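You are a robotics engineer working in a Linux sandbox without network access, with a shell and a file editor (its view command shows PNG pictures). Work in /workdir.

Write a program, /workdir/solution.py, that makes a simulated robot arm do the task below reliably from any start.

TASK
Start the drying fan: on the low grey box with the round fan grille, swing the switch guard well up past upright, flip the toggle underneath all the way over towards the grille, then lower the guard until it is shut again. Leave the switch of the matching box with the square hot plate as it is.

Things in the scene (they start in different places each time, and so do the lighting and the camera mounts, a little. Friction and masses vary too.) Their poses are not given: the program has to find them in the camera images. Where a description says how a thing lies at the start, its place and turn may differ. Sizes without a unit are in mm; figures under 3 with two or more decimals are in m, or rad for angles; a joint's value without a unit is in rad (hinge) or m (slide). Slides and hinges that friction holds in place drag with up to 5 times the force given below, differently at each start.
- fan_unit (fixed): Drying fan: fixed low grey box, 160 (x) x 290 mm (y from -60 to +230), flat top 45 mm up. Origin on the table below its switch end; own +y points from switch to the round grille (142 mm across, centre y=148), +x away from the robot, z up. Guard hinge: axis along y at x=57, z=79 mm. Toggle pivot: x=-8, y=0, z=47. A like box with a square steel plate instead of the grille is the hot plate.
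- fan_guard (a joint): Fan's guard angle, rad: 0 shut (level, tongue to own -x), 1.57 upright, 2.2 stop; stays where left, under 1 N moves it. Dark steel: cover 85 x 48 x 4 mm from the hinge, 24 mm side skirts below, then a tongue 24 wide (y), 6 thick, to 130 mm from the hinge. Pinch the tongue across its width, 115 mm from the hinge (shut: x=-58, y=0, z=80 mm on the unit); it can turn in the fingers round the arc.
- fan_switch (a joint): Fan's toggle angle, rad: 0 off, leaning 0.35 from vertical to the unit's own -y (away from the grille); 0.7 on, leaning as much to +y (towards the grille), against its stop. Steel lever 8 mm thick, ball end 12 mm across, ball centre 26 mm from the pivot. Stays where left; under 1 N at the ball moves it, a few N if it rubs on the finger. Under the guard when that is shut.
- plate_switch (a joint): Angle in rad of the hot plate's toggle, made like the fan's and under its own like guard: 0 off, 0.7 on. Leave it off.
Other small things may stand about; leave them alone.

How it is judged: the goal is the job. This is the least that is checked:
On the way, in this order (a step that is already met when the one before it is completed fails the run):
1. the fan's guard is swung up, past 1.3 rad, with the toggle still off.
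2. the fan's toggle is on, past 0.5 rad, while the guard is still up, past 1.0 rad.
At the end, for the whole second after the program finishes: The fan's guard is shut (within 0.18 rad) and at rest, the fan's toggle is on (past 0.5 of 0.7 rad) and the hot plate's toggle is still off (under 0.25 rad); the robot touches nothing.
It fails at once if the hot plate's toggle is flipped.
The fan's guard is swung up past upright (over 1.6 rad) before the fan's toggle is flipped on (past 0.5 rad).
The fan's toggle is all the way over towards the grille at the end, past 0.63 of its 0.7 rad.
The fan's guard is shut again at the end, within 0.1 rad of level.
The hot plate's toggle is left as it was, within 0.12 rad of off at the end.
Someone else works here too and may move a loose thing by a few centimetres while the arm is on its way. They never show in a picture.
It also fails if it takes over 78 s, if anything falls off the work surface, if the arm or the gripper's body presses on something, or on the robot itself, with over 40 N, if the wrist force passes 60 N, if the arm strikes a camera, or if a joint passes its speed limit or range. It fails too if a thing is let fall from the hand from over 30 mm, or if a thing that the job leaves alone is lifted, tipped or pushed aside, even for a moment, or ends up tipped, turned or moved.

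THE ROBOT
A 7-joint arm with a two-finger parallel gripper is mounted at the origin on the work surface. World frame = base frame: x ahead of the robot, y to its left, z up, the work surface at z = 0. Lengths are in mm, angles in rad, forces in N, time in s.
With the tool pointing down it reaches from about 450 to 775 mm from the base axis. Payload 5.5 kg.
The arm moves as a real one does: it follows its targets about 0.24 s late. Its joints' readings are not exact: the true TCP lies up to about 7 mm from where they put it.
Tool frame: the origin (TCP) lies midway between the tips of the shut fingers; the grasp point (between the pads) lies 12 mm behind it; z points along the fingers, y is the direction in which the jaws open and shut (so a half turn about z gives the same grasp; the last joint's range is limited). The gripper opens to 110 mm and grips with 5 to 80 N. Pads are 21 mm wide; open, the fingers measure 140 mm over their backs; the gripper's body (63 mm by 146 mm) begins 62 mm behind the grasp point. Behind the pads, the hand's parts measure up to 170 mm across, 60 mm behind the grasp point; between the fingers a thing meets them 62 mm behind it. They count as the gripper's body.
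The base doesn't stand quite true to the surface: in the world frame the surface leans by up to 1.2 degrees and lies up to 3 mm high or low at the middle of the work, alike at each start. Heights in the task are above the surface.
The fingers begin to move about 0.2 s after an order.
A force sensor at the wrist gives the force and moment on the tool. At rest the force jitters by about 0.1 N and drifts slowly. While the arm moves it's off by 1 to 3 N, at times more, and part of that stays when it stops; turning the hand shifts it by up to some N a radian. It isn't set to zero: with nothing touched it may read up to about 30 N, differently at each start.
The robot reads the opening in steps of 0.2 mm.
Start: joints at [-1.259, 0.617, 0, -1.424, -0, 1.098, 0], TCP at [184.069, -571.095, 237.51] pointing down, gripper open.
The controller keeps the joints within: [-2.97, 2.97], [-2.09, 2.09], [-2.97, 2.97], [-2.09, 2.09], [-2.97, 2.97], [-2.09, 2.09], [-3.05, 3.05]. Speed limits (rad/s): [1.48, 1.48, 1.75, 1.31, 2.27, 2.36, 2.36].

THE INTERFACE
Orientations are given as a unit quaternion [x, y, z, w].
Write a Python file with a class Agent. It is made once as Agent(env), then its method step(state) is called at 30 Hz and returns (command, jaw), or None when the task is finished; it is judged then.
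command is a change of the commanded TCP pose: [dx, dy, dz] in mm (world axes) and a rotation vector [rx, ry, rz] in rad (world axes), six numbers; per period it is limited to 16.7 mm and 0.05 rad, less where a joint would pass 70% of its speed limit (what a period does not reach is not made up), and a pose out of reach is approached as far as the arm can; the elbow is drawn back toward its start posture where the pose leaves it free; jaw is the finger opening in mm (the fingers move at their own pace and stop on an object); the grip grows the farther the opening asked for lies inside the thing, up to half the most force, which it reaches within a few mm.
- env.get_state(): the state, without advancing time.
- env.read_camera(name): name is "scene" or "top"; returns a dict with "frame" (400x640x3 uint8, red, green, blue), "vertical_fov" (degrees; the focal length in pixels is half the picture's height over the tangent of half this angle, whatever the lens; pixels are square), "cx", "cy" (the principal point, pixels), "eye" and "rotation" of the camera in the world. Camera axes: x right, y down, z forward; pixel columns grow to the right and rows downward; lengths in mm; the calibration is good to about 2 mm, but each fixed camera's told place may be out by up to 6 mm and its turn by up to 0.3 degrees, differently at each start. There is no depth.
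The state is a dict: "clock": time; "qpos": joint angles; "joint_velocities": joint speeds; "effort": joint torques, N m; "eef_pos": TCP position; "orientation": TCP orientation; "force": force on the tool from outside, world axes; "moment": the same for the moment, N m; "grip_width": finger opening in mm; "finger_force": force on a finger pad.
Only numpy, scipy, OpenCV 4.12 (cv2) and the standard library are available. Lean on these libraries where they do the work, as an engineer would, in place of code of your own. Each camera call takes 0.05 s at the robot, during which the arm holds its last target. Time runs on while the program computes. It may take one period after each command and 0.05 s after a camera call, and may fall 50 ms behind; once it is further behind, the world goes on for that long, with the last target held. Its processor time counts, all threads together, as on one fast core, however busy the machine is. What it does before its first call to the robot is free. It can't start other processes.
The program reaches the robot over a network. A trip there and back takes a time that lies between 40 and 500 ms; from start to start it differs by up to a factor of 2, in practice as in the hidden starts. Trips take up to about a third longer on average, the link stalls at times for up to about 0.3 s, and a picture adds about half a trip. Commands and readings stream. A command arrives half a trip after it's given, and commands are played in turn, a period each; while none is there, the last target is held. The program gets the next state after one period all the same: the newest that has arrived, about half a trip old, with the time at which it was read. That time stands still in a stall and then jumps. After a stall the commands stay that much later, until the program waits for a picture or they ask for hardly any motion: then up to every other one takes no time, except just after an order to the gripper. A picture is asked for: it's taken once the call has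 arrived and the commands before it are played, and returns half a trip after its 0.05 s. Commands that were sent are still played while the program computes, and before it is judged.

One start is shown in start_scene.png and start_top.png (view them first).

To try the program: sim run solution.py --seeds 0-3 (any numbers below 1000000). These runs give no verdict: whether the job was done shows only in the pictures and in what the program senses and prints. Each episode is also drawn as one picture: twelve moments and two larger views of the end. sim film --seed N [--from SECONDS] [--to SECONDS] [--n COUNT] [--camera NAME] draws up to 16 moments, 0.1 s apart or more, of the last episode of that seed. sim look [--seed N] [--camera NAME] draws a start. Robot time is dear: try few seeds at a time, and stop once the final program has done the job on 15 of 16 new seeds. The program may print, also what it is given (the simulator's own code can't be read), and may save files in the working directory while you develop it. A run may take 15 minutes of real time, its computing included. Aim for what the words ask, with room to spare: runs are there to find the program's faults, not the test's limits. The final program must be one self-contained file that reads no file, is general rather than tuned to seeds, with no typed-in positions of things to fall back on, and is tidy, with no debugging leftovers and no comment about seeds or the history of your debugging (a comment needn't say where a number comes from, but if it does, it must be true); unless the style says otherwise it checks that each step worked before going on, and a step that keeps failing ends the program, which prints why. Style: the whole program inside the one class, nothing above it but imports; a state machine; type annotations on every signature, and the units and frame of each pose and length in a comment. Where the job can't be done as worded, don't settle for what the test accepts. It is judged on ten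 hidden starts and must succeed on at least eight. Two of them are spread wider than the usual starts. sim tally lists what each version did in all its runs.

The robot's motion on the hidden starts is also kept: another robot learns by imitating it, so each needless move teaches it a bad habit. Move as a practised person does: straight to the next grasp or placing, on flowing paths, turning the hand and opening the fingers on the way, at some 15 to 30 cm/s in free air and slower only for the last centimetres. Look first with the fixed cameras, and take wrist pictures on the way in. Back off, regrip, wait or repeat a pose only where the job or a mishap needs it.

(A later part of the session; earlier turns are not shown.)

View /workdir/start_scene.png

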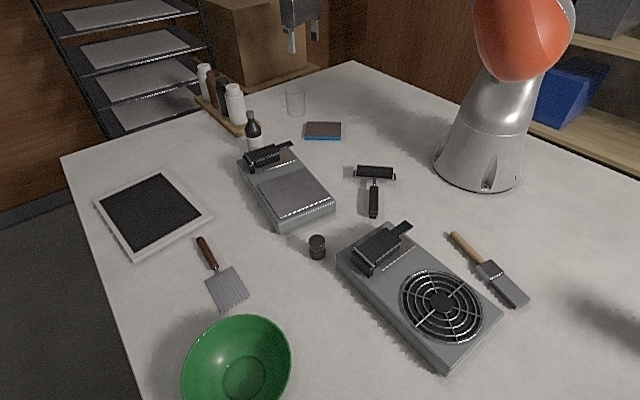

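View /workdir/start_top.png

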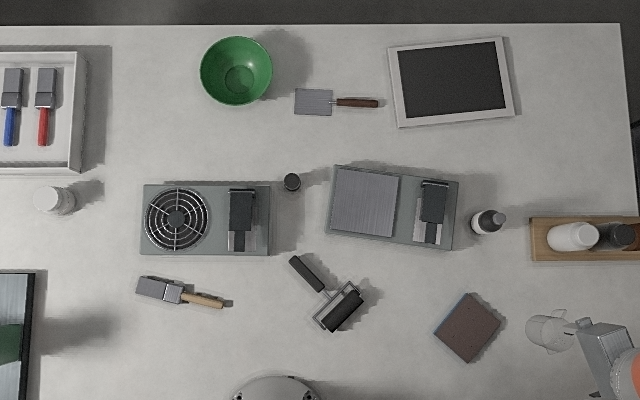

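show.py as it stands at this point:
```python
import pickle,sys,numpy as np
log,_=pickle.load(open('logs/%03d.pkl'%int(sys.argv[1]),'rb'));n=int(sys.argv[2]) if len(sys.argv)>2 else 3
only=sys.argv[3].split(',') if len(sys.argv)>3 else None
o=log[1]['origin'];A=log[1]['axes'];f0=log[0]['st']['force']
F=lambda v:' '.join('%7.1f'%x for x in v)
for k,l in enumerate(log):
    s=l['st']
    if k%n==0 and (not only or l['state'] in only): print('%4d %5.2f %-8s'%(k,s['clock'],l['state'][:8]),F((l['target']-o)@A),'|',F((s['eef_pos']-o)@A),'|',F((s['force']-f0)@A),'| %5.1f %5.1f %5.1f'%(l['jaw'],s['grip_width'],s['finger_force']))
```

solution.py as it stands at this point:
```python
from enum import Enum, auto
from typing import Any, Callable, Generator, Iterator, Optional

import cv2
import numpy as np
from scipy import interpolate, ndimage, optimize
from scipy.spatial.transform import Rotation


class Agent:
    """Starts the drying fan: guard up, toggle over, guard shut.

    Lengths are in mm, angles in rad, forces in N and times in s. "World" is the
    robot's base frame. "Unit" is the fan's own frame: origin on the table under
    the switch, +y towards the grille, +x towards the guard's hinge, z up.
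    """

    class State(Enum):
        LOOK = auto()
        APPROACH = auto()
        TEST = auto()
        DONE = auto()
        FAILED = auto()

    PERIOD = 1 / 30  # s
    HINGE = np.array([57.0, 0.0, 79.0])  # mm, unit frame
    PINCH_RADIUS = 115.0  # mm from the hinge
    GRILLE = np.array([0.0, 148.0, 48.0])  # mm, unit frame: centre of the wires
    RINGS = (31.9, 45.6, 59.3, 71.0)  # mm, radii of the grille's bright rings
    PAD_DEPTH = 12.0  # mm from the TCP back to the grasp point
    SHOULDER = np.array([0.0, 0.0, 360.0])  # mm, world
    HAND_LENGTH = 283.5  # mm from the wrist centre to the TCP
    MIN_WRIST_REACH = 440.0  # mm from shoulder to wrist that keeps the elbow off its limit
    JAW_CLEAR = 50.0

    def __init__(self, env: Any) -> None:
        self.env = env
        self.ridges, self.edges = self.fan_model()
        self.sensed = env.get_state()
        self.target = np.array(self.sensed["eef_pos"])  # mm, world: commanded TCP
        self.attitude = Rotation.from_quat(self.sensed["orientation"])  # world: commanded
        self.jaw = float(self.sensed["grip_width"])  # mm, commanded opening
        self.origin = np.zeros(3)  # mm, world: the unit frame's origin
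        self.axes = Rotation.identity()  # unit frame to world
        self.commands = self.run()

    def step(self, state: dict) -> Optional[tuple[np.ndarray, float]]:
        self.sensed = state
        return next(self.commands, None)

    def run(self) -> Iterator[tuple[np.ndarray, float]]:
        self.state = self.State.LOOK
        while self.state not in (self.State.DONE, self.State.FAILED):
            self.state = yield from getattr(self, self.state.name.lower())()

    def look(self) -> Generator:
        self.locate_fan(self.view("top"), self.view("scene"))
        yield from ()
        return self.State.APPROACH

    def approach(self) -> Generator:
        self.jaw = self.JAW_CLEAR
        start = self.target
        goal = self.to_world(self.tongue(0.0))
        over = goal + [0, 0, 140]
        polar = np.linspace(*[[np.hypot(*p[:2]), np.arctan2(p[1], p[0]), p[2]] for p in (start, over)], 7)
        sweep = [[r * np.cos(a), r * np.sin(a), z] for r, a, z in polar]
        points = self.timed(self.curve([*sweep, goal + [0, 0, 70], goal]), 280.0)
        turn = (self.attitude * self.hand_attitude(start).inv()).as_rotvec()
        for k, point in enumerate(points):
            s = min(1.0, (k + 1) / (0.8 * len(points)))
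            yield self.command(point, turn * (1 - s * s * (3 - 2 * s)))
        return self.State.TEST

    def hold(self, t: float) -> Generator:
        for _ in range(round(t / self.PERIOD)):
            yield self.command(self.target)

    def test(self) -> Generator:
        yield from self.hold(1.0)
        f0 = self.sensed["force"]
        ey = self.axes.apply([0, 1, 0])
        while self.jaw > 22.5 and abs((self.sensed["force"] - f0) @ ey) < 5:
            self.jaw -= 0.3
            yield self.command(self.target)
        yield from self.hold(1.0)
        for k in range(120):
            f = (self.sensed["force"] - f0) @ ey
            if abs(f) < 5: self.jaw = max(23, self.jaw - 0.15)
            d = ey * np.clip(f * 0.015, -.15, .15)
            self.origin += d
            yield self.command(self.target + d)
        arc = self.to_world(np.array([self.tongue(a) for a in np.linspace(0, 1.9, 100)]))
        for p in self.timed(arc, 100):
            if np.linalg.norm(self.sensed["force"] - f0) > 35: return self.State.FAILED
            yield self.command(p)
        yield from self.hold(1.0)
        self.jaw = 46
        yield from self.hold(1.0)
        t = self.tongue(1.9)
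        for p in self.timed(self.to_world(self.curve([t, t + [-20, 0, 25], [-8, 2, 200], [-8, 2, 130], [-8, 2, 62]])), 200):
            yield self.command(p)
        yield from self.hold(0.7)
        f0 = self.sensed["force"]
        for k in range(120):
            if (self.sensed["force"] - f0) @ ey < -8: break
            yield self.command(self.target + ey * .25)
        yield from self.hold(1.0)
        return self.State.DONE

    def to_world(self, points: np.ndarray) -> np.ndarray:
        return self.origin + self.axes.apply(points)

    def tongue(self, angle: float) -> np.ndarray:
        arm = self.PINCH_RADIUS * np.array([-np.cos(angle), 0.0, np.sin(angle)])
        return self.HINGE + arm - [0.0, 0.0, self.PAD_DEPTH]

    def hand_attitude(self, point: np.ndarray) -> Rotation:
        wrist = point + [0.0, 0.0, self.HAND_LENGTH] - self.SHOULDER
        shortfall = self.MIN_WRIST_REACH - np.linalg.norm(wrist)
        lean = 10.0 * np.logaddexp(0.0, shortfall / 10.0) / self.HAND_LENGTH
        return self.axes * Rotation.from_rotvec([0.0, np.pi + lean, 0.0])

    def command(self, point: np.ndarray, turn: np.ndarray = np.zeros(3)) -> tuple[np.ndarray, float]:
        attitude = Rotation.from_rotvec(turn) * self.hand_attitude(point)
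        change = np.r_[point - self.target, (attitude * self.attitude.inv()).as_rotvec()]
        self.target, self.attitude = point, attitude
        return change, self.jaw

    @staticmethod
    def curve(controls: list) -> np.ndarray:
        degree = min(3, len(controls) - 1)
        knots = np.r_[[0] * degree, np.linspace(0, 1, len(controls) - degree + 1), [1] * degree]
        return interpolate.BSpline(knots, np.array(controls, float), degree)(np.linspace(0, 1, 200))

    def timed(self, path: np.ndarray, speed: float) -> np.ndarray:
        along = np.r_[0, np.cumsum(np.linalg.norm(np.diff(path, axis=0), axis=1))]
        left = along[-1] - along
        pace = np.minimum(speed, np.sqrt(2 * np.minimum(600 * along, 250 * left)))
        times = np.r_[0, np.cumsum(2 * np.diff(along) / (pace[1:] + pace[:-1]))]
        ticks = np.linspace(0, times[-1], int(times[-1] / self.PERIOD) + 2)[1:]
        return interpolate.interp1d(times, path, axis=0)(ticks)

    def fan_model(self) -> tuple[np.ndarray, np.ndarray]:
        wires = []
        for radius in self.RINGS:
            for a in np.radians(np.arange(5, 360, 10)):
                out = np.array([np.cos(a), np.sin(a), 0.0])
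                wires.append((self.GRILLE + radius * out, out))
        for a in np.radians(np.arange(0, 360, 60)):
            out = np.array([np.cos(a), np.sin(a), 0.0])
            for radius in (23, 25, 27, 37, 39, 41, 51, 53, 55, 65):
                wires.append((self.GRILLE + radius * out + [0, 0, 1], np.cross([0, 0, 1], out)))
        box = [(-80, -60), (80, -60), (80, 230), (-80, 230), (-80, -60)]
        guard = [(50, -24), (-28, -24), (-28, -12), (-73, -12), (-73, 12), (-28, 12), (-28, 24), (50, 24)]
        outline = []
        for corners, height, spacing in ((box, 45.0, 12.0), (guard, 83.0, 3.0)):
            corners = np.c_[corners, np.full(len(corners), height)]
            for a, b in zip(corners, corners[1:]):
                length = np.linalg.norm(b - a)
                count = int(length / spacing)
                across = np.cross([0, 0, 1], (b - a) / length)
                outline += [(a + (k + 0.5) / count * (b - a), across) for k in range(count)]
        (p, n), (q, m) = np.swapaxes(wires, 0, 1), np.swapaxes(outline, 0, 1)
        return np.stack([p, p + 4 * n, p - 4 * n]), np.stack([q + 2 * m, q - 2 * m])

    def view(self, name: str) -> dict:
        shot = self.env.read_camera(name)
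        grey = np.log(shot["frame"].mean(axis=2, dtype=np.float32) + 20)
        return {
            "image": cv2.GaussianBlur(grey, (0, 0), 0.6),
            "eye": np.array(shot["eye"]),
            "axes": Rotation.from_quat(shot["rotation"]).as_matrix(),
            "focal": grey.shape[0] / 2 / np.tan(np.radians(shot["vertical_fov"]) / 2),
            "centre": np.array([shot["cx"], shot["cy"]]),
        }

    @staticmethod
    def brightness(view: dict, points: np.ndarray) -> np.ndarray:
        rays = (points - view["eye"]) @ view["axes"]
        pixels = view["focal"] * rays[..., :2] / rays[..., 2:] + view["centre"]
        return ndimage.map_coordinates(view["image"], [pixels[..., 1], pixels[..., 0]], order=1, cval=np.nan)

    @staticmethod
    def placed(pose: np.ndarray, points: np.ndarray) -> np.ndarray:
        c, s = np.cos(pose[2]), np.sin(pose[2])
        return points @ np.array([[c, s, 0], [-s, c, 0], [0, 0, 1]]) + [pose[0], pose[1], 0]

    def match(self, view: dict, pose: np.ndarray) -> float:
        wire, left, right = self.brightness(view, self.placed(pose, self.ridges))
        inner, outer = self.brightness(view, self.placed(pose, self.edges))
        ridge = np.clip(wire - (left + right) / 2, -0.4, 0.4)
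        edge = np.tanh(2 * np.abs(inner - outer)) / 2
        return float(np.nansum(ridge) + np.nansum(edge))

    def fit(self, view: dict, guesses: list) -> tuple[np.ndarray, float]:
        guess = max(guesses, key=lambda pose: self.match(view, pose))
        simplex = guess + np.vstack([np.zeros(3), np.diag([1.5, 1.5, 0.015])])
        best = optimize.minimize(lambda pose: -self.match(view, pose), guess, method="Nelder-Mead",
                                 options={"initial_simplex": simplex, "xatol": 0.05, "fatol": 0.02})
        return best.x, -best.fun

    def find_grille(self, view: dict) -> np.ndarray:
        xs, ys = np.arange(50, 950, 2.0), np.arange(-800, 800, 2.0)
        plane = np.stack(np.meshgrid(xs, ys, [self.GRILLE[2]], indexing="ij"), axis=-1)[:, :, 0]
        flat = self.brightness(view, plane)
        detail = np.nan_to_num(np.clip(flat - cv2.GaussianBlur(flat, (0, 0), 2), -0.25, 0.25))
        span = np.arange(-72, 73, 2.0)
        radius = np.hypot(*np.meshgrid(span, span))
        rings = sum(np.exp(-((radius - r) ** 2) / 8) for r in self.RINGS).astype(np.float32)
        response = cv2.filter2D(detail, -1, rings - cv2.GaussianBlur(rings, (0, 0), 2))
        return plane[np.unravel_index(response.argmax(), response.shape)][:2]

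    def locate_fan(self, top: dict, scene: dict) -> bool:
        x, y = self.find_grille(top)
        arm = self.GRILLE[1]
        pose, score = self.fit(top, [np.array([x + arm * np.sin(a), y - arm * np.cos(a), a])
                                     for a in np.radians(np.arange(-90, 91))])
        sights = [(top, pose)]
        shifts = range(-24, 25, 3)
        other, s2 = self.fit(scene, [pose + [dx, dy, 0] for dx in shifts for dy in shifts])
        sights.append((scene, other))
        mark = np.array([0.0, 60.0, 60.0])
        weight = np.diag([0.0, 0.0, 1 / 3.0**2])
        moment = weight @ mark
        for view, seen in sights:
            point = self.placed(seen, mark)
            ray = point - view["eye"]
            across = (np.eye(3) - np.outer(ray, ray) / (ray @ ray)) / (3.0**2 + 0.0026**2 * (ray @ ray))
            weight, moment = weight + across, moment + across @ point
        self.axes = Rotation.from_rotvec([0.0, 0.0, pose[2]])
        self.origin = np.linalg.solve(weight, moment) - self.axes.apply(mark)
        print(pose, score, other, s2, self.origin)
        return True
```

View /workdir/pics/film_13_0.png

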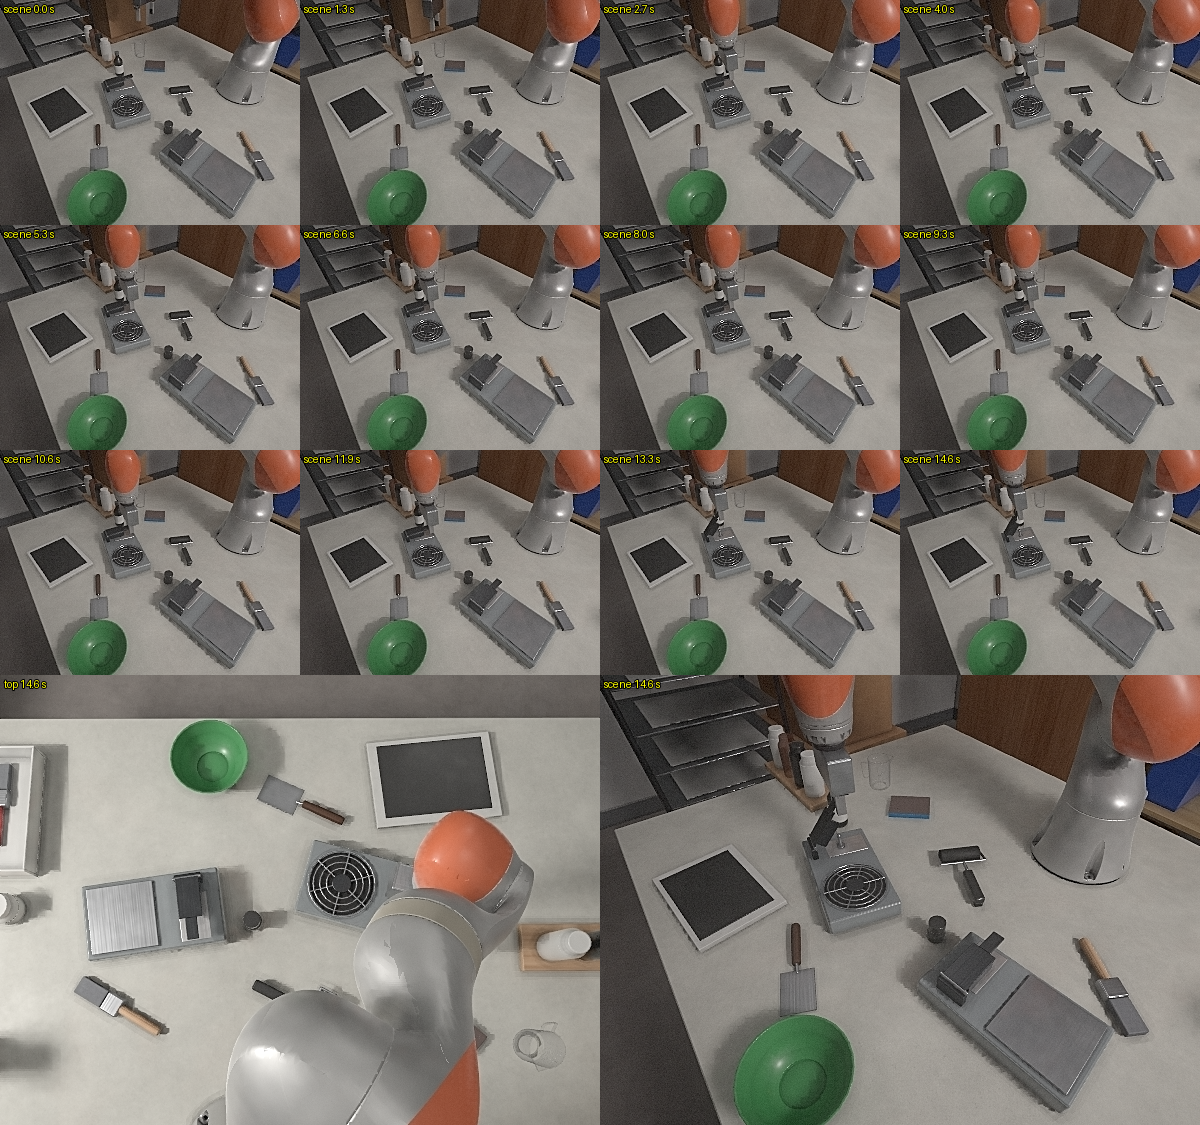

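```bash
cd /workdir; cat > endview.py <<'E'
import pickle,sys,numpy as np,cv2
from scipy.spatial.transform import Rotation as R
out=[]
for k in sys.argv[1:]:
    log,sh=pickle.load(open('logs/%03d.pkl'%int(k),'rb'));c=sh[-1][1];l=log[-1]
    def pr(P):
        P=(P-c['eye'])@R.from_quat(c['rotation']).as_matrix();return 200/np.tan(np.radians(c['vertical_fov']/2))*P[...,:2]/P[...,2:]+[c['cx'],c['cy']]
    ce=pr(l['origin']+[0,0,120]);s=np.linalg.norm(l['origin']-c['eye'])/150
    A=np.array([[s,0,400-s*ce[0]],[0,s,400-s*ce[1]]]);im=cv2.warpAffine(cv2.convertScaleAbs(c['frame'][:,:,::-1],alpha=1.5),A,(800,800),flags=cv2.INTER_CUBIC)
    st=l['st'];T=R.from_quat(st['orientation']);w=st['grip_width']/2
    P=[st['eef_pos']+T.apply([a,b,z]) for a in(-10.5,10.5) for b in(-w,w) for z in(0,-24)]+[l['origin']+l['axes']@p for p in([-8,0,47],[-8,-8.9,71.4],[-8,8.9,71.4],[57,24,79],[57,-24,79])]
    for v in pr(np.array(P))*s+A[:,2]: cv2.circle(im,tuple(np.round(v).astype(int).tolist()),2,(0,0,255),-1)
    out.append(im)
cv2.imwrite('pics/z.png',np.hstack(out))
E
python3 endview.py 0
```

View /workdir/pics/z.png

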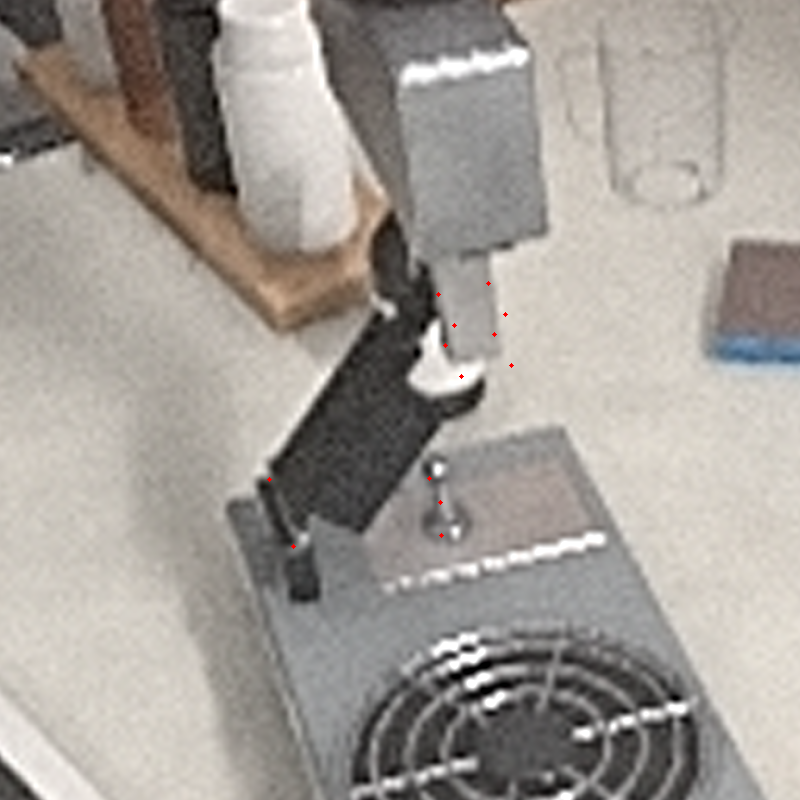

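```bash
cd /workdir; python3 - <<'E'
s=open('solution.py').read()
a=s.index('    def test(self)');b=s.index('    def to_world')
s=s[:a]+'''    def here(self) -> np.ndarray:
        return self.axes.inv().apply(self.sensed["eef_pos"] - self.origin)

    def load(self) -> np.ndarray:
        return self.axes.inv().apply(self.sensed["force"] - self.tare)

    def goal(self) -> np.ndarray:
        return self.axes.inv().apply(self.target - self.origin)

    def move(self, controls: list, speed: float) -> Generator:
        for point in self.timed(self.curve([self.goal(), *controls]), speed):
            yield self.command(self.to_world(point))

    def close_fingers(self) -> Generator:
        point = self.goal()
        self.jaw = 44.0
        for _ in range(30):
            if np.linalg.norm(self.here() - point) < 4: break
            yield self.command(self.target)
        self.tare = self.sensed["force"]
        centre = point[1]
        held = 0
        for _ in range(150):
            width, side, grip = self.sensed["grip_width"], self.load()[1], self.sensed["finger_force"]
            if abs(side) > 3.0 or grip > 5 and width < 25:
                gap = max(0.0, width - 24.2) / 2
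                centre = self.here()[1] + side / 15 + np.sign(side) * gap
            point[1] += np.clip(centre - point[1], -1.0, 1.0)
            self.jaw = max(23.5, self.jaw - 0.5)
            held = held + 1 if self.jaw == 23.5 and width < 24.5 and grip > 4 and abs(side) < 5 else 0
            if held > 2: return True
            yield self.command(self.to_world(point))
        return False

    def swing(self, start: float, end: float) -> Generator:
        point = self.goal()
        out = np.array([-np.cos(start), np.sin(start)])
        circle = np.r_[point[::2] - self.PINCH_RADIUS * out, self.PINCH_RADIUS]
        slide = np.r_[-out, 1.0]
        cov = 7.0**2 * np.outer(slide, slide) + np.diag([2.0, 2.0, 0.5]) ** 2
        used = circle.copy()
        side = point[1]
        angles = self.timed(np.linspace(start, end, 100)[:, None] * self.PINCH_RADIUS, 110)[:, 0] / self.PINCH_RADIUS
        for angle in np.r_[angles, [end] * 20]:
            rest = self.here() + self.load() / 15
            arm = rest[::2] - circle[:2]
            slope = np.r_[arm / np.linalg.norm(arm), 1.0]
            gain = cov @ slope / (slope @ cov @ slope + 0.7**2)
            circle = circle + gain * (np.linalg.norm(arm) - circle[2])
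            cov = cov - np.outer(gain, slope @ cov) + np.diag([0, 0, 0.05**2])
            used += 0.25 * (circle - used)
            side += 0.2 * (rest[1] - side)
            if np.linalg.norm(self.load()) > 35: return None
            yield self.command(self.to_world([used[0] - used[2] * np.cos(angle), side, used[1] + used[2] * np.sin(angle)]))
        print("circle", circle.round(1), side)
        return circle

    def test(self) -> Generator:
        print((yield from self.close_fingers()))
        y0 = self.goal()[1]
        circle = yield from self.swing(0, 1.9)
        if circle is None: return self.State.FAILED
        top = self.goal()
        self.jaw = 46
        yield from self.hold(.3)
        x = -8 + (circle[0] - 57) / 2
        yield from self.move([top + [-20, 0, 25], [x, y0, 200], [x, y0, 130], [x, y0, 63]], 200)
        yield from self.hold(0.5)
        self.tare = self.sensed["force"]; m0 = self.sensed["moment"]
        ey = self.axes.apply([0, 1, 0])
        for k in range(200):
            if self.load()[1] < -10 or self.goal()[1] - y0 > 35: break
            yield self.command(self.target + ey * (.6 if k < 33 else .17))
        yield from self.hold(0.7)
        F = self.load(); M = self.axes.inv().apply(self.sensed["moment"] - m0) * 1000
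        print("toggle", self.here().round(1), "y0", y0, F.round(1), M.round(0), "x", M[2] / F[1], "z", -M[0] / F[1])
        yield from self.move([self.goal() + [0, -10, 0], [-45, y0 + 5, 63]], 100)
        yield from self.move([[-45, y0 + 5, 57]], 100)
        yield from self.hold(0.5)
        self.tare = self.sensed["force"]
        for k in range(100):
            if self.load()[2] > 4: break
            yield self.command(self.target - [0, 0, .2])
        print("plate z", self.here()[2] + self.load()[2] / 30, "world", self.sensed["eef_pos"].round(1))
        yield from self.move([self.goal() + [0, 0, 100], [0, top[1], 205], top + [-20, 0, 25], top], 200)
        print((yield from self.close_fingers()))
        yield from self.swing(1.9, 0)
        self.jaw = 50
        yield from self.hold(.5)
        return self.State.DONE

'''+s[b:]
s=s.replace("JAW_CLEAR = 50.0","JAW_CLEAR = 56.0")
open('solution.py','w').write(s)
E
cat solution.py devtail.py > dev.py; sim run dev.py --seeds 0; python3 show.py 1 3 TEST
```

```text
seed 0: ran (25.92 s, 0.07 s of it while the program computed)
  peaks (forces smoothed over 0.04 s; joint_speed as a share of its limit): {'wrist_N': 46.91, 'joint_speed': 0.53}
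  printed:
    [ 5.18431610e+02 -3.47544813e+02 -2.72773842e-01] 116.87388610839844 [ 5.05909304e+02 -3.55110353e+02 -2.72228149e-01] 73.74867248535156 [ 512.65952437 -348.30615465    2.35093686]
    True
    circle [ 50.6  65.3 108.3] 1.8354081097863353
    toggle [-11.2  26.5  63.1] y0 1.0264033057670878 [  0.7 -20.9  -3.5] [-4143.  -146.   -95.] x 4.55784724979716 z -198.56142644479237
    plate z 48.220270100376354 world [ 470.9 -330.4   50.3]
    True
    circle [ 51.2  64.6 108.7] 1.0676897307610564
    log 1
seed 0 drawn, picture: /workdir/pics/film_14_0.png
1 run
  78  2.88 TEST       -58.0     0.0    67.0 |   -58.0    -0.0    78.7 |    -1.3    -1.3    -0.4 |  44.0  56.0   0.0
  81  2.98 TEST       -58.0     0.0    67.0 |   -58.0     0.0    73.6 |    -1.3    -1.1    -0.1 |  44.0  56.0   0.0
  84  3.08 TEST       -58.0     0.0    67.0 |   -58.0     0.0    70.1 |    -1.2    -0.4    -0.3 |  43.5  56.0   0.0
  87  3.18 TEST       -58.0     0.0    67.0 |   -58.0     0.0    68.3 |    -1.4    -1.1    -0.4 |  42.0  49.2   0.0
  90  3.28 TEST       -58.0     0.0    67.0 |   -58.0     0.0    67.5 |    -1.4    -1.0    -0.1 |  40.5  44.7   0.0
  93  3.38 TEST       -58.0     0.0    67.0 |   -58.0     0.0    67.2 |    -1.5    -1.0    -0.1 |  39.0  43.9   0.0
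  96  3.48 TEST       -58.0     0.0    67.0 |   -58.0    -0.0    67.1 |    -1.6    -0.9     0.1 |  37.5  42.6   0.0
  99  3.58 TEST       -58.0     0.0    67.0 |   -58.0     0.0    67.0 |    -1.5    -1.0     0.1 |  36.0  41.2   0.0
 102  3.68 TEST       -58.0     0.0    67.0 |   -58.0     0.0    67.0 |    -1.5    -0.8     0.0 |  34.5  39.8   0.0
 105  3.77 TEST       -58.0     0.0    67.0 |   -58.0     0.0    67.0 |    -1.6    -0.9    -0.0 |  33.0  38.3   0.0
 108  3.88 TEST       -58.0     0.0    67.0 |   -58.0     0.0    67.0 |    -1.5    -0.9    -0.0 |  31.5  36.7   0.0
 111  3.98 TEST       -58.0     0.0    67.0 |   -58.0     0.0    67.0 |    -1.5    -0.9     0.1 |  30.0  35.4   0.0
 114  4.08 TEST       -58.0     0.0    67.0 |   -58.0     0.0    67.0 |    -1.6    -0.9     0.1 |  28.5  33.8   0.0
 117  4.18 TEST       -58.0     0.0    67.0 |   -58.0    -0.0    67.0 |    -1.5    -1.0    -0.1 |  27.0  32.1   0.0
 120  4.28 TEST       -58.0     0.0    67.0 |   -58.0     0.0    67.0 |    -1.5    -0.9    -0.1 |  25.5  30.7   0.0
 123  4.38 TEST       -58.0     0.0    67.0 |   -58.0     0.0    67.0 |    -1.5    -1.0     0.1 |  24.0  29.3   0.0
 126  4.47 TEST       -58.0     0.0    67.0 |   -58.0     0.0    67.0 |    -1.5    -0.7    -0.1 |  23.5  27.8   0.0
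 129  4.58 TEST       -58.0     0.0    67.0 |   -58.0     0.0    67.0 |    -1.5    -0.8    -0.0 |  23.5  26.2   0.1
 132  4.67 TEST       -58.0     0.9    67.0 |   -58.1     0.3    67.0 |    -1.9     4.4     0.9 |  23.5  24.9   2.7
 135  4.78 TEST       -58.0     1.0    67.0 |   -58.1     0.6    66.9 |    -2.2     6.5     1.4 |  23.5  23.9  13.8
 138  4.88 TEST       -58.0     1.0    67.0 |   -58.0     0.7    66.9 |    -2.2     4.4     1.2 |  23.5  23.9  14.9
 141  4.98 TEST       -58.0     1.0    68.7 |   -58.1     0.9    66.9 |    -2.0     1.7     0.5 |  23.5  23.9  14.8
 144  5.08 TEST       -57.8     1.0    75.3 |   -58.0     1.0    67.0 |    -1.9     0.1    -0.0 |  23.5  23.9  14.8
 147  5.17 TEST       -56.5     1.0    86.1 |   -58.1     1.0    67.2 |    -1.2    -0.9    -2.5 |  23.5  23.9  14.8
 150  5.28 TEST       -54.1     1.0    96.8 |   -58.0     1.1    68.9 |     1.2    -1.2    -4.3 |  23.5  23.9  14.8
 153  5.38 TEST       -50.7     1.0   107.2 |   -57.6     1.1    74.1 |     1.7    -0.5    -4.2 |  23.5  23.9  14.8
 156  5.48 TEST       -46.4     1.0   116.6 |   -56.4     1.0    83.0 |     2.4    -0.9    -4.3 |  23.5  23.9  14.8
 159  5.58 TEST       -41.2     1.0   124.8 |   -54.4     1.0    91.9 |     3.4    -0.2    -4.4 |  23.5  23.9  14.7
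 162  5.67 TEST       -35.4     1.0   131.9 |   -51.4     1.0   101.7 |     5.4     0.1    -5.2 |  23.5  23.9  14.3
 165  5.78 TEST       -29.0     1.0   138.6 |   -47.2     1.1   111.9 |     4.9    -0.7    -5.6 |  23.5  23.9  14.1
 168  5.88 TEST       -21.6     1.0   145.5 |   -42.7     1.1   120.4 |     1.2    -0.5    -4.1 |  23.5  23.9  14.0
 171  5.98 TEST       -13.2     1.1   152.6 |   -37.6     1.1   128.0 |    -4.9     0.8    -0.4 |  23.5  23.9  13.9
 174  6.08 TEST        -3.8     1.1   159.5 |   -31.8     1.1   135.1 |   -11.2     1.6     4.0 |  23.5  23.9  13.9
 177  6.18 TEST         6.3     1.2   165.5 |   -24.9     1.1   142.2 |   -13.3     1.5     8.2 |  23.5  23.9  13.9
 180  6.28 TEST        16.4     1.2   169.9 |   -16.8     1.1   149.3 |   -11.0     1.6     6.1 |  23.5  23.9  14.0
 183  6.38 TEST        25.8     1.2   172.3 |    -7.5     1.1   156.1 |    -4.5     1.4    -0.7 |  23.5  23.9  14.2
 186  6.48 TEST        34.7     1.2   173.2 |     2.3     1.2   162.0 |    -1.3     0.7    -7.7 |  23.5  23.9  14.5
 189  6.58 TEST        43.9     1.3   173.5 |    11.1     1.2   166.3 |    -1.8     0.7    -8.3 |  23.5  23.9  14.8
 192  6.68 TEST        54.0     1.3   173.4 |    21.3     1.2   169.9 |    -3.8     1.8    -0.4 |  23.5  23.9  15.3
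 195  6.78 TEST        64.8     1.4   172.9 |    30.6     1.3   172.0 |    -7.1     2.1     7.5 |  23.5  23.9  15.8
 198  6.88 TEST        74.5     1.5   171.7 |    39.3     1.3   173.1 |    -6.4     2.9    11.8 |  23.5  23.9  16.0
 201  6.97 TEST        81.5     1.5   170.3 |    49.2     1.4   173.4 |    -5.6     3.0     9.5 |  23.5  23.9  16.1
 204  7.08 TEST        85.5     1.6   169.0 |    59.4     1.5   173.0 |    -5.1     2.7     4.6 |  23.5  23.9  16.2
 207  7.18 TEST        86.6     1.7   168.4 |    69.4     1.6   171.9 |    -5.6     2.3    -0.2 |  23.5  23.9  16.1
 210  7.28 TEST        86.6     1.7   168.0 |    76.7     1.7   170.5 |    -5.5     1.2    -3.7 |  23.5  23.9  15.9
 213  7.38 TEST        86.2     1.8   167.9 |    81.5     1.8   169.2 |    -6.3     0.6    -4.3 |  23.5  23.9  15.8
 216  7.48 TEST        85.9     1.8   167.9 |    84.1     1.8   168.4 |    -6.0     0.4    -3.7 |  23.5  23.9  15.7
 219  7.58 TEST        85.7     1.8   167.8 |    85.2     1.8   168.0 |    -5.5     0.1    -2.1 |  23.5  23.9  15.7
 222  7.68 TEST        85.6     1.8   167.8 |    85.5     1.8   167.9 |    -5.3    -0.1    -0.4 |  23.5  23.9  15.7
 225  7.78 TEST        85.6     1.8   167.8 |    85.6     1.8   167.8 |    -4.7    -0.2     0.8 |  23.5  23.9  15.7
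 228  7.88 TEST        85.6     1.8   167.8 |    85.6     1.9   167.8 |    -3.7    -0.5     1.5 |  23.5  23.9  15.7
 231  7.98 TEST        85.6     1.8   167.8 |    85.5     1.9   167.8 |    -3.0    -0.5     1.4 |  46.0  23.9  15.7
 234  8.08 TEST        85.6     1.8   167.8 |    85.5     1.9   167.8 |    -2.5    -0.5     1.5 |  46.0  23.9  15.7
 237  8.18 TEST        85.6     1.8   167.8 |    85.5     1.8   167.8 |    -2.3    -0.6     1.6 |  46.0  23.9  15.7
 240  8.28 TEST        83.7     1.8   170.0 |    85.6     1.8   167.8 |    -1.4    -0.7    -0.1 |  46.0  39.6   0.0
 243  8.38 TEST        77.4     1.8   176.1 |    85.6     1.8   167.8 |    -1.5    -0.7    -0.0 |  46.0  45.1   0.0
 246  8.48 TEST        65.1     1.8   183.9 |    85.2     1.8   168.2 |    -1.0    -0.9    -0.3 |  46.0  45.9   0.0
 249  8.58 TEST        46.8     1.6   189.5 |    83.1     1.9   170.3 |    -0.6    -0.7    -1.1 |  46.0  45.9   0.0
 252  8.68 TEST        27.1     1.4   189.2 |    77.6     1.9   175.0 |    -0.0    -1.3    -1.0 |  46.0  45.9   0.0
 255  8.78 TEST         9.1     1.2   181.6 |    67.3     1.7   181.1 |     0.9    -0.4     0.2 |  46.0  45.9   0.0
 258  8.88 TEST        -2.7     1.1   166.1 |    53.8     1.5   185.7 |    -1.0    -1.0     0.0 |  46.0  45.9   0.0
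 261  8.98 TEST        -7.9     1.1   147.1 |    35.2     1.1   186.5 |    -1.7    -1.4     2.3 |  46.0  45.9   0.0
 264  9.08 TEST       -10.0     1.0   128.3 |    18.7     0.9   180.9 |    -3.1    -1.8     2.2 |  46.0  45.9   0.0
 267  9.18 TEST       -10.8     1.0   111.7 |     6.1     0.8   169.0 |    -2.4    -1.3     1.2 |  46.0  45.9   0.0
 270  9.28 TEST       -11.1     1.0    97.5 |    -2.0     0.8   153.1 |    -2.0    -1.1     0.3 |  46.0  45.9   0.0
 273  9.38 TEST       -11.2     1.0    85.8 |    -6.3     0.9   137.4 |    -2.1    -1.0     0.1 |  46.0  45.9   0.0
 276  9.45 TEST       -11.2     1.0    76.5 |    -8.3     0.9   124.9 |    -1.7    -0.8     0.3 |  46.0  45.9   0.0
 279  9.58 TEST       -11.2     1.0    69.6 |   -10.0     0.9   104.9 |    -1.2    -0.9    -0.3 |  46.0  45.9   0.0
 282  9.68 TEST       -11.2     1.0    65.2 |   -10.7     1.0    92.7 |    -1.1    -1.0    -0.1 |  46.0  45.9   0.0
 285  9.78 TEST       -11.2     1.0    63.5 |   -11.0     1.0    82.9 |    -1.6    -0.9    -0.4 |  46.0  45.9   0.0
 288  9.88 TEST       -11.2     1.0    63.0 |   -11.1     1.0    75.0 |    -1.7    -1.2    -0.5 |  46.0  45.9   0.0
 291  9.98 TEST       -11.2     1.0    63.0 |   -11.2     1.0    69.4 |    -2.1    -0.8    -0.7 |  46.0  45.9   0.0
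 294 10.07 TEST       -11.2     1.0    63.0 |   -11.3     1.1    66.2 |    -1.7    -0.5    -0.4 |  46.0  45.9   0.0
 297 10.18 TEST       -11.2     1.0    63.0 |   -11.2     1.1    64.3 |    -1.5    -0.6    -0.1 |  46.0  45.9   0.0
 300 10.28 TEST       -11.2     1.0    63.0 |   -11.2     1.1    63.5 |    -1.5    -1.1     0.0 |  46.0  45.9   0.0
 303 10.38 TEST       -11.2     2.2    63.0 |   -11.2     1.0    63.2 |    -1.5    -0.9     0.0 |  46.0  45.9   0.0
 306 10.47 TEST       -11.2     4.0    63.0 |   -11.2     1.1    63.1 |    -1.4    -0.9     0.1 |  46.0  45.9   0.0
 309 10.57 TEST       -11.2     5.8    63.0 |   -11.2     1.3    63.0 |    -1.5    -1.2     0.1 |  46.0  45.9   0.0
 312 10.68 TEST       -11.2     7.6    63.0 |   -11.2     2.3    63.0 |    -1.2    -1.0     0.5 |  46.0  45.9   0.0
 315 10.78 TEST       -11.2     9.4    63.0 |   -11.2     3.8    63.0 |    -1.7    -1.4     0.2 |  46.0  45.9   0.0
 318 10.88 TEST       -11.2    11.2    63.0 |   -11.2     5.4    63.0 |    -1.6    -1.0     0.4 |  46.0  45.9   0.0
 321 10.97 TEST       -11.2    13.0    63.0 |   -11.2     7.0    63.0 |    -1.4    -1.1    -0.0 |  46.0  45.9   0.0
 324 11.07 TEST       -11.2    14.8    63.0 |   -11.2     8.8    63.0 |    -1.6    -1.0    -0.4 |  46.0  45.9   0.0
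 327 11.18 TEST       -11.2    16.6    63.0 |   -11.2    10.6    63.1 |    -2.0    -3.4     1.8 |  46.0  45.9   1.1
 330 11.28 TEST       -11.2    18.4    63.0 |   -11.2    12.3    63.1 |    -1.8    -3.1     1.7 |  46.0  45.9   1.0
 333 11.38 TEST       -11.2    20.2    63.0 |   -11.2    14.2    63.1 |    -1.7    -2.9     1.4 |  46.0  45.9   0.8
 336 11.48 TEST       -11.2    21.2    63.0 |   -11.2    16.0    63.1 |    -1.6    -2.4     0.8 |  46.0  45.9   0.7
 339 11.58 TEST       -11.2    21.7    63.0 |   -11.2    17.8    63.1 |    -1.6    -2.2     1.0 |  46.0  45.9   0.6
 342 11.68 TEST       -11.2    22.2    63.0 |   -11.2    19.4    63.0 |    -1.4    -2.2     1.4 |  46.0  45.9   0.6
 345 11.78 TEST       -11.2    22.7    63.0 |   -11.2    20.4    63.0 |    -1.4    -2.1     1.2 |  46.0  45.9   0.5
 348 11.88 TEST       -11.2    23.2    63.0 |   -11.2    21.3    63.0 |    -1.4    -2.1     0.7 |  46.0  45.9   0.5
 351 11.98 TEST       -11.2    23.7    63.0 |   -11.2    21.9    63.0 |    -1.2    -1.9     0.9 |  46.0  45.9   0.5
 354 12.08 TEST       -11.2    24.2    63.0 |   -11.2    22.4    63.0 |    -1.3    -2.0     0.7 |  46.0  45.9   0.5
 357 12.18 TEST       -11.2    24.7    63.0 |   -11.2    22.9    63.0 |    -1.3    -2.7     0.5 |  46.0  45.9   0.9
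 360 12.28 TEST       -11.2    25.2    63.0 |   -11.2    23.4    63.0 |    -1.5    -2.8     0.7 |  46.0  45.9   1.0
 363 12.38 TEST       -11.2    25.8    63.0 |   -11.2    23.9    63.0 |    -1.7    -2.6     1.2 |  46.0  45.9   1.0
 366 12.48 TEST       -11.2    26.3    63.0 |   -11.2    24.4    63.1 |    -1.7    -2.6     1.3 |  46.0  45.9   1.0
 369 12.58 TEST       -11.2    26.8    63.0 |   -11.2    24.9    63.1 |    -1.5    -2.5     1.1 |  46.0  45.9   1.0
 372 12.68 TEST       -11.2    27.3    63.0 |   -11.2    25.4    63.1 |    -1.6    -4.0     1.0 |  46.0  45.9   1.7
 375 12.78 TEST       -11.2    27.8    63.0 |   -11.2    25.7    63.1 |    -1.7    -7.2     0.7 |  46.0  46.1   3.1
 378 12.88 TEST       -11.2    28.3    63.0 |   -11.2    25.9    63.1 |    -1.5   -10.3    -0.2 |  46.0  46.1   4.4
 381 12.98 TEST       -11.2    28.3    63.0 |   -11.2    26.2    63.1 |    -1.2   -14.4    -1.1 |  46.0  46.1   6.1
 384 13.08 TEST       -11.2    28.3    63.0 |   -11.2    26.3    63.1 |    -0.8   -17.9    -2.2 |  46.0  46.1   7.6
 387 13.18 TEST       -11.2    28.3    63.0 |   -11.2    26.5    63.1 |    -0.8   -20.1    -3.0 |  46.0  46.1   8.5
 390 13.28 TEST       -11.2    28.3    63.0 |   -11.2    26.5    63.1 |    -0.7   -21.2    -3.6 |  46.0  46.1   8.9
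 393 13.38 TEST       -11.2    28.3    63.0 |   -11.2    26.6    63.1 |    -0.6   -21.7    -3.6 |  46.0  46.1   9.1
 396 13.48 TEST       -11.2    28.3    63.0 |   -11.2    26.6    63.1 |    -0.7   -21.8    -3.6 |  46.0  46.1   9.2
 399 13.58 TEST       -11.2    28.3    63.0 |   -11.2    26.6    63.1 |    -0.7   -21.9    -3.6 |  46.0  46.1   9.2
 402 13.68 TEST       -11.8    25.6    63.0 |   -11.2    26.6    63.1 |    -0.7   -21.9    -3.6 |  46.0  46.1   9.2
 405 13.78 TEST       -17.1    19.6    63.0 |   -11.2    26.5    63.1 |    -0.7   -21.7    -3.5 |  46.0  46.1   9.2
 408 13.88 TEST       -25.2    14.5    63.0 |   -11.3    26.1    63.1 |     0.3   -14.5    -2.1 |  46.0  46.1   6.1
 411 13.98 TEST       -33.1    10.7    63.0 |   -12.9    24.5    63.1 |    -1.2    -0.0     0.8 |  46.0  46.1   0.0
 414 14.07 TEST       -39.1     8.2    63.0 |   -17.1    20.9    63.0 |    -0.8    -0.3     0.7 |  46.0  45.9   0.0
 417 14.18 TEST       -43.1     6.7    63.0 |   -24.0    16.0    63.0 |    -1.6    -0.8     0.2 |  46.0  45.9   0.0
 420 14.28 TEST       -44.8     6.1    63.0 |   -30.8    12.3    63.0 |    -1.5    -1.1    -0.1 |  46.0  45.9   0.0
 423 14.38 TEST       -45.0     6.0    61.7 |   -36.6     9.5    63.0 |    -1.5    -1.6     0.0 |  46.0  45.9   0.0
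 426 14.48 TEST       -45.0     6.0    58.2 |   -40.8     7.7    63.0 |    -2.0    -1.0     0.2 |  46.0  45.9   0.0
 429 14.57 TEST       -45.0     6.0    57.0 |   -43.0     6.8    62.8 |    -1.7    -1.2     0.5 |  46.0  45.9   0.0
 432 14.68 TEST       -45.0     6.0    57.0 |   -44.2     6.3    61.1 |    -1.6    -0.8     0.1 |  46.0  45.9   0.0
 435 14.78 TEST       -45.0     6.0    57.0 |   -44.7     6.1    59.3 |    -1.4    -0.9     0.1 |  46.0  45.9   0.0
 438 14.88 TEST       -45.0     6.0    57.0 |   -44.9     6.1    57.9 |    -1.5    -1.1    -0.4 |  46.0  45.9   0.0
 441 14.98 TEST       -45.0     6.0    57.0 |   -45.0     6.1    57.4 |    -1.6    -0.9    -0.1 |  46.0  45.9   0.0
 444 15.08 TEST       -45.0     6.0    57.0 |   -45.0     6.1    57.1 |    -1.6    -0.7     0.0 |  46.0  45.9   0.0
 447 15.18 TEST       -45.0     6.0    56.4 |   -45.0     6.0    57.1 |    -1.6    -0.8     0.1 |  46.0  45.9   0.0
 450 15.28 TEST       -45.0     6.0    55.8 |   -45.0     6.1    57.0 |    -1.4    -0.8     0.1 |  46.0  45.9   0.0
 453 15.38 TEST       -45.0     6.0    55.2 |   -45.0     6.0    56.8 |    -1.5    -1.1     0.0 |  46.0  45.9   0.0
 456 15.48 TEST       -45.0     6.0    54.6 |   -45.0     6.0    56.4 |    -1.7    -1.0     0.2 |  46.0  45.9   0.0
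 459 15.58 TEST       -45.0     6.0    54.0 |   -45.0     6.0    55.9 |    -1.4    -1.2     0.0 |  46.0  45.9   0.0
 462 15.68 TEST       -45.0     6.0    53.4 |   -45.0     6.0    55.3 |    -1.1    -0.8    -0.1 |  46.0  45.9   0.0
 465 15.78 TEST       -45.0     6.0    52.8 |   -45.0     6.0    54.8 |    -1.2    -0.7    -0.0 |  46.0  45.9   0.0
 468 15.88 TEST       -45.0     6.0    52.2 |   -45.0     6.0    54.1 |    -1.3    -0.8    -0.1 |  46.0  45.9   0.0
 471 15.98 TEST       -45.0     6.0    51.6 |   -45.0     6.0    53.6 |    -1.5    -0.6     0.0 |  46.0  45.9   0.0
 474 16.07 TEST       -45.0     6.0    51.0 |   -45.0     6.0    53.0 |    -1.4    -0.8     0.2 |  46.0  45.9   0.0
 477 16.18 TEST       -45.0     6.0    50.4 |   -45.0     6.0    52.4 |    -1.5    -0.9     0.1 |  46.0  45.9   0.0
 480 16.28 TEST       -45.0     6.0    49.8 |   -45.0     6.0    51.7 |    -1.6    -0.9    -0.0 |  46.0  45.9   0.0
 483 16.38 TEST       -45.0     6.0    49.2 |   -45.0     6.0    51.2 |    -1.8    -1.0     0.2 |  46.0  45.9   0.0
 486 16.40 TEST       -45.0     6.0    48.6 |   -45.0     6.0    51.1 |    -1.8    -1.1     0.1 |  46.0  45.9   0.0
 489 16.57 TEST       -45.0     6.0    48.0 |   -45.0     6.1    50.0 |    -1.6    -0.8    -0.1 |  46.0  45.9   0.0
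 492 16.68 TEST       -45.0     6.0    47.4 |   -45.0     6.0    49.4 |    -1.8    -0.8     0.0 |  46.0  45.9   0.0
 495 16.78 TEST       -45.0     6.0    46.8 |   -45.0     6.0    48.9 |    -1.6    -0.8     0.0 |  46.0  45.9   0.0
 498 16.88 TEST       -45.0     6.0    46.2 |   -45.0     6.0    48.3 |    -1.2    -0.8     0.1 |  46.0  45.9   0.0
 501 16.98 TEST       -45.0     6.0    48.0 |   -45.0     6.0    47.9 |    -6.5     1.2    18.3 |  46.0  45.9   9.1
 504 17.08 TEST       -44.9     6.0    54.1 |   -45.0     6.0    47.7 |   -13.4     3.6    40.2 |  46.0  45.9  20.0
 507 17.18 TEST       -44.7     6.0    66.7 |   -45.0     6.0    47.8 |   -14.6     4.1    41.5 |  46.0  45.9  20.8
 510 17.27 TEST       -43.7     5.9    84.8 |   -45.0     6.1    48.3 |    -1.4    -0.9    -1.2 |  46.0  45.9   0.0
 513 17.38 TEST       -41.7     5.7   104.3 |   -45.0     6.1    53.3 |    -1.5    -1.2    -1.7 |  46.0  45.9   0.0
 516 17.48 TEST       -38.3     5.5   123.7 |   -44.8     6.0    62.3 |    -1.2    -0.2    -2.1 |  46.0  45.9   0.0
 519 17.58 TEST       -33.0     5.0   142.7 |   -43.7     5.9    78.1 |    -1.6    -0.4    -1.3 |  46.0  45.9   0.0
 522 17.68 TEST       -24.9     4.5   160.5 |   -42.1     5.7    94.0 |    -2.8    -0.1    -0.6 |  46.0  45.9   0.0
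 525 17.77 TEST       -12.7     3.7   175.9 |   -39.1     5.4   112.4 |    -2.4    -0.6    -0.6 |  46.0  45.9   0.0
 528 17.88 TEST         3.7     2.9   186.6 |   -34.6     5.0   131.0 |    -1.8    -0.1    -0.5 |  46.0  45.9   0.0
 531 17.98 TEST        22.3     2.4   192.1 |   -26.8     4.4   150.3 |    -3.8    -0.3     0.5 |  46.0  45.9   0.0
 534 18.08 TEST        39.5     2.1   192.6 |   -16.1     3.7   166.0 |    -2.3    -0.3     0.6 |  46.0  45.9   0.0
 537 18.18 TEST        54.1     1.9   189.6 |    -3.2     3.1   177.4 |    -2.4    -1.5     0.2 |  46.0  45.9   0.0
 540 18.28 TEST        65.6     1.9   184.7 |    14.4     2.4   186.1 |    -1.0    -1.0     1.1 |  46.0  45.9   0.0
 543 18.38 TEST        74.0     1.8   179.2 |    30.9     2.0   189.5 |    -0.5    -0.5     2.0 |  46.0  45.9   0.0
 546 18.48 TEST        79.8     1.8   174.2 |    45.8     1.8   189.0 |    -0.9    -1.4    -0.0 |  46.0  45.9   0.0
 549 18.57 TEST        83.4     1.8   170.4 |    57.4     1.7   186.2 |    -1.5    -0.7     0.7 |  46.0  45.9   0.0
 552 18.68 TEST        85.1     1.8   168.3 |    67.4     1.8   181.9 |    -0.7    -0.7     0.0 |  46.0  45.9   0.0
 555 18.78 TEST        85.6     1.8   167.8 |    75.3     1.8   177.0 |    -1.0    -0.7     0.4 |  44.0  45.9   0.0
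 558 18.88 TEST        85.6     1.8   167.8 |    80.1     1.8   172.9 |    -0.9    -0.5    -0.2 |  44.0  45.9   0.0
 561 18.98 TEST        85.6     1.8   167.8 |    83.0     1.9   170.2 |    -1.0    -1.1    -0.5 |  43.5  45.9   0.0
 564 19.08 TEST        85.6     1.8   167.8 |    84.5     1.9   168.8 |    -1.5    -1.0    -0.4 |  42.0  45.7   0.0
 567 19.18 TEST        85.6     1.8   167.8 |    85.1     1.8   168.2 |    -1.5    -0.7     0.0 |  40.5  44.3   0.0
 570 19.28 TEST        85.6     1.8   167.8 |    85.4     1.8   167.9 |    -1.7    -0.8    -0.0 |  39.0  43.9   0.0
 573 19.38 TEST        85.6     1.8   167.8 |    85.5     1.8   167.8 |    -1.7    -0.7     0.0 |  37.5  42.8   0.0
 576 19.48 TEST        85.6     1.8   167.8 |    85.5     1.8   167.8 |    -1.6    -0.8    -0.2 |  36.0  41.4   0.0
 579 19.58 TEST        85.6     1.8   167.8 |    85.6     1.9   167.8 |    -1.5    -0.7    -0.0 |  34.5  39.8   0.0
 582 19.68 TEST        85.6     1.8   167.8 |    85.6     1.9   167.8 |    -1.5    -0.9    -0.1 |  33.0  38.5   0.0
 585 19.77 TEST        85.6     1.8   167.8 |    85.6     1.9   167.8 |    -1.6    -0.8     0.0 |  31.5  37.1   0.0
 588 19.88 TEST        85.6     1.8   167.8 |    85.6     1.8   167.8 |    -1.6    -0.7     0.1 |  30.0  35.4   0.0
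 591 19.98 TEST        85.6     1.8   167.8 |    85.6     1.8   167.8 |    -1.6    -0.8    -0.1 |  28.5  33.8   0.0
 594 20.07 TEST        85.6     1.8   167.8 |    85.6     1.9   167.8 |    -1.5    -0.8     0.0 |  27.0  32.5   0.0
 597 20.18 TEST        85.6     1.8   167.8 |    85.6     1.8   167.8 |    -1.5    -0.7     0.0 |  25.5  30.9   0.0
 600 20.28 TEST        85.6     1.8   167.8 |    85.6     1.8   167.8 |    -1.6    -0.9     0.1 |  24.0  29.3   0.0
 603 20.38 TEST        85.6     1.8   167.8 |    85.6     1.8   167.8 |    -1.5    -0.7     0.0 |  23.5  27.8   0.0
 606 20.48 TEST        85.6     1.8   167.8 |    85.6     1.8   167.8 |    -1.5    -0.7    -0.0 |  23.5  26.4   0.0
 609 20.57 TEST        85.6     1.8   167.8 |    85.6     1.9   167.8 |    -1.4    -0.8     0.0 |  23.5  24.9   0.0
 612 20.68 TEST        85.6     1.8   167.8 |    85.6     1.8   167.8 |    -1.4    -0.8     0.1 |  23.5  23.9  14.8
 615 20.77 TEST        82.7     1.8   168.7 |    85.6     1.8   167.8 |    -1.6    -0.8     0.0 |  23.5  23.9  15.7
 618 20.88 TEST        74.2     1.8   171.0 |    85.6     1.8   167.8 |    -1.4    -0.9     0.1 |  23.5  23.9  15.7
 621 20.98 TEST        63.4     1.8   173.0 |    85.2     1.8   167.9 |     1.4    -2.1    -1.4 |  23.5  23.9  15.7
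 624 21.08 TEST        52.4     1.8   173.9 |    82.6     1.8   168.7 |     3.3    -2.6    -1.6 |  23.5  23.9  15.8
 627 21.18 TEST        41.4     1.7   173.7 |    76.6     1.7   170.4 |     3.4    -2.1     0.4 |  23.5  23.9  16.0
 630 21.27 TEST        30.4     1.7   172.6 |    68.8     1.7   172.0 |     3.2    -1.3     1.1 |  23.5  23.9  16.2
 633 21.38 TEST        19.9     1.6   170.3 |    58.0     1.6   173.2 |     2.3    -1.5    -0.1 |  23.5  23.9  16.1
 636 21.48 TEST        10.3     1.6   167.0 |    47.4     1.6   173.4 |     2.3    -2.1    -2.3 |  23.5  23.9  16.0
 639 21.58 TEST         1.9     1.5   162.7 |    36.6     1.5   172.6 |     2.4    -1.9    -5.5 |  23.5  23.9  15.7
 642 21.68 TEST        -6.0     1.5   157.8 |    26.1     1.4   170.7 |     3.4    -1.7    -6.7 |  23.5  23.9  15.3
 645 21.78 TEST       -13.9     1.4   152.1 |    16.2     1.4   168.0 |     3.4    -1.3    -5.0 |  23.5  23.9  14.8
 648 21.88 TEST       -21.8     1.4   145.4 |     7.3     1.3   164.4 |     1.8    -2.0     0.2 |  23.5  23.9  14.4
 651 21.98 TEST       -29.8     1.3   137.9 |    -0.5     1.3   160.4 |    -1.5    -1.6     5.5 |  23.5  23.9  14.2
 654 22.08 TEST       -37.0     1.3   129.6 |    -9.3     1.2   154.8 |    -3.3    -1.5     8.7 |  23.5  23.9  14.0
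 657 22.15 TEST       -43.0     1.2   120.9 |   -14.8     1.2   150.7 |    -4.0    -0.9     7.2 |  23.5  23.9  13.9
 660 22.15 TEST       -48.0     1.2   111.8 |   -14.8     1.2   150.7 |    -4.0    -0.9     7.2 |  23.5  23.9  13.9
 663 22.38 TEST       -51.7     1.2   102.5 |   -31.5     1.2   134.7 |     3.3    -0.7    -2.5 |  23.5  23.9  13.8
 666 22.48 TEST       -53.5     1.2    93.7 |   -35.6     1.2   129.9 |     9.5    -2.3    -5.1 |  23.5  23.9  13.8
 669 22.58 TEST       -54.8     1.1    84.8 |   -39.1     1.1   125.1 |     7.5    -1.9    -2.7 |  23.5  23.9  13.9
 672 22.68 TEST       -55.6     1.1    77.0 |   -43.6     1.1   118.1 |     3.5    -2.0     0.4 |  23.5  23.9  14.0
 675 22.77 TEST       -56.2     1.1    71.0 |   -47.5     1.1   110.5 |    -1.2    -1.7     2.6 |  23.5  23.9  14.1
 678 22.88 TEST       -56.8     1.1    67.2 |   -51.2     1.1   101.1 |    -8.7    -0.4     5.6 |  23.5  23.9  14.4
 681 22.98 TEST       -57.3     1.1    65.0 |   -53.8     1.1    92.2 |   -15.1    -1.2     5.7 |  23.5  23.9  14.7
 684 23.08 TEST       -57.7     1.1    64.4 |   -55.3     1.1    83.9 |   -15.3    -1.3     5.5 |  23.5  23.9  14.7
 687 23.18 TEST       -57.9     1.1    64.1 |   -56.3     1.0    76.8 |   -13.7    -1.1     3.4 |  23.5  23.9  14.8
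 690 23.27 TEST       -57.9     1.1    64.1 |   -56.8     1.1    71.9 |    -9.8    -1.2     3.1 |  23.5  23.9  14.8
 693 23.38 TEST       -57.9     1.1    64.2 |   -57.1     1.1    68.0 |    -5.0    -1.1     2.6 |  23.5  23.9  14.7
 696 23.48 TEST       -57.8     1.1    64.3 |   -57.3     1.1    66.1 |    -1.3    -0.7     2.5 |  23.5  23.9  14.7
 699 23.58 TEST       -57.7     1.1    64.4 |   -57.4     1.0    65.1 |     1.4    -0.6     2.4 |  23.5  23.9  14.7
 702 23.68 TEST       -57.6     1.1    64.5 |   -57.4     1.0    64.7 |     1.5    -1.0     2.5 |  50.0  23.9  14.7
 705 23.78 TEST       -57.6     1.1    64.5 |   -57.4     1.0    64.6 |     1.4    -0.8     2.8 |  50.0  23.9  14.7
 708 23.88 TEST       -57.6     1.1    64.5 |   -57.4     1.0    64.6 |     0.6    -0.7     2.2 |  50.0  23.9  14.7
 711 23.98 TEST       -57.6     1.1    64.5 |   -57.6     1.1    64.5 |    -1.6    -1.0     0.2 |  50.0  30.7   0.0
 714 24.06 TEST       -57.6     1.1    64.5 |   -57.7     1.1    64.5 |    -1.5    -1.0    -0.1 |  50.0  45.7   0.0
```

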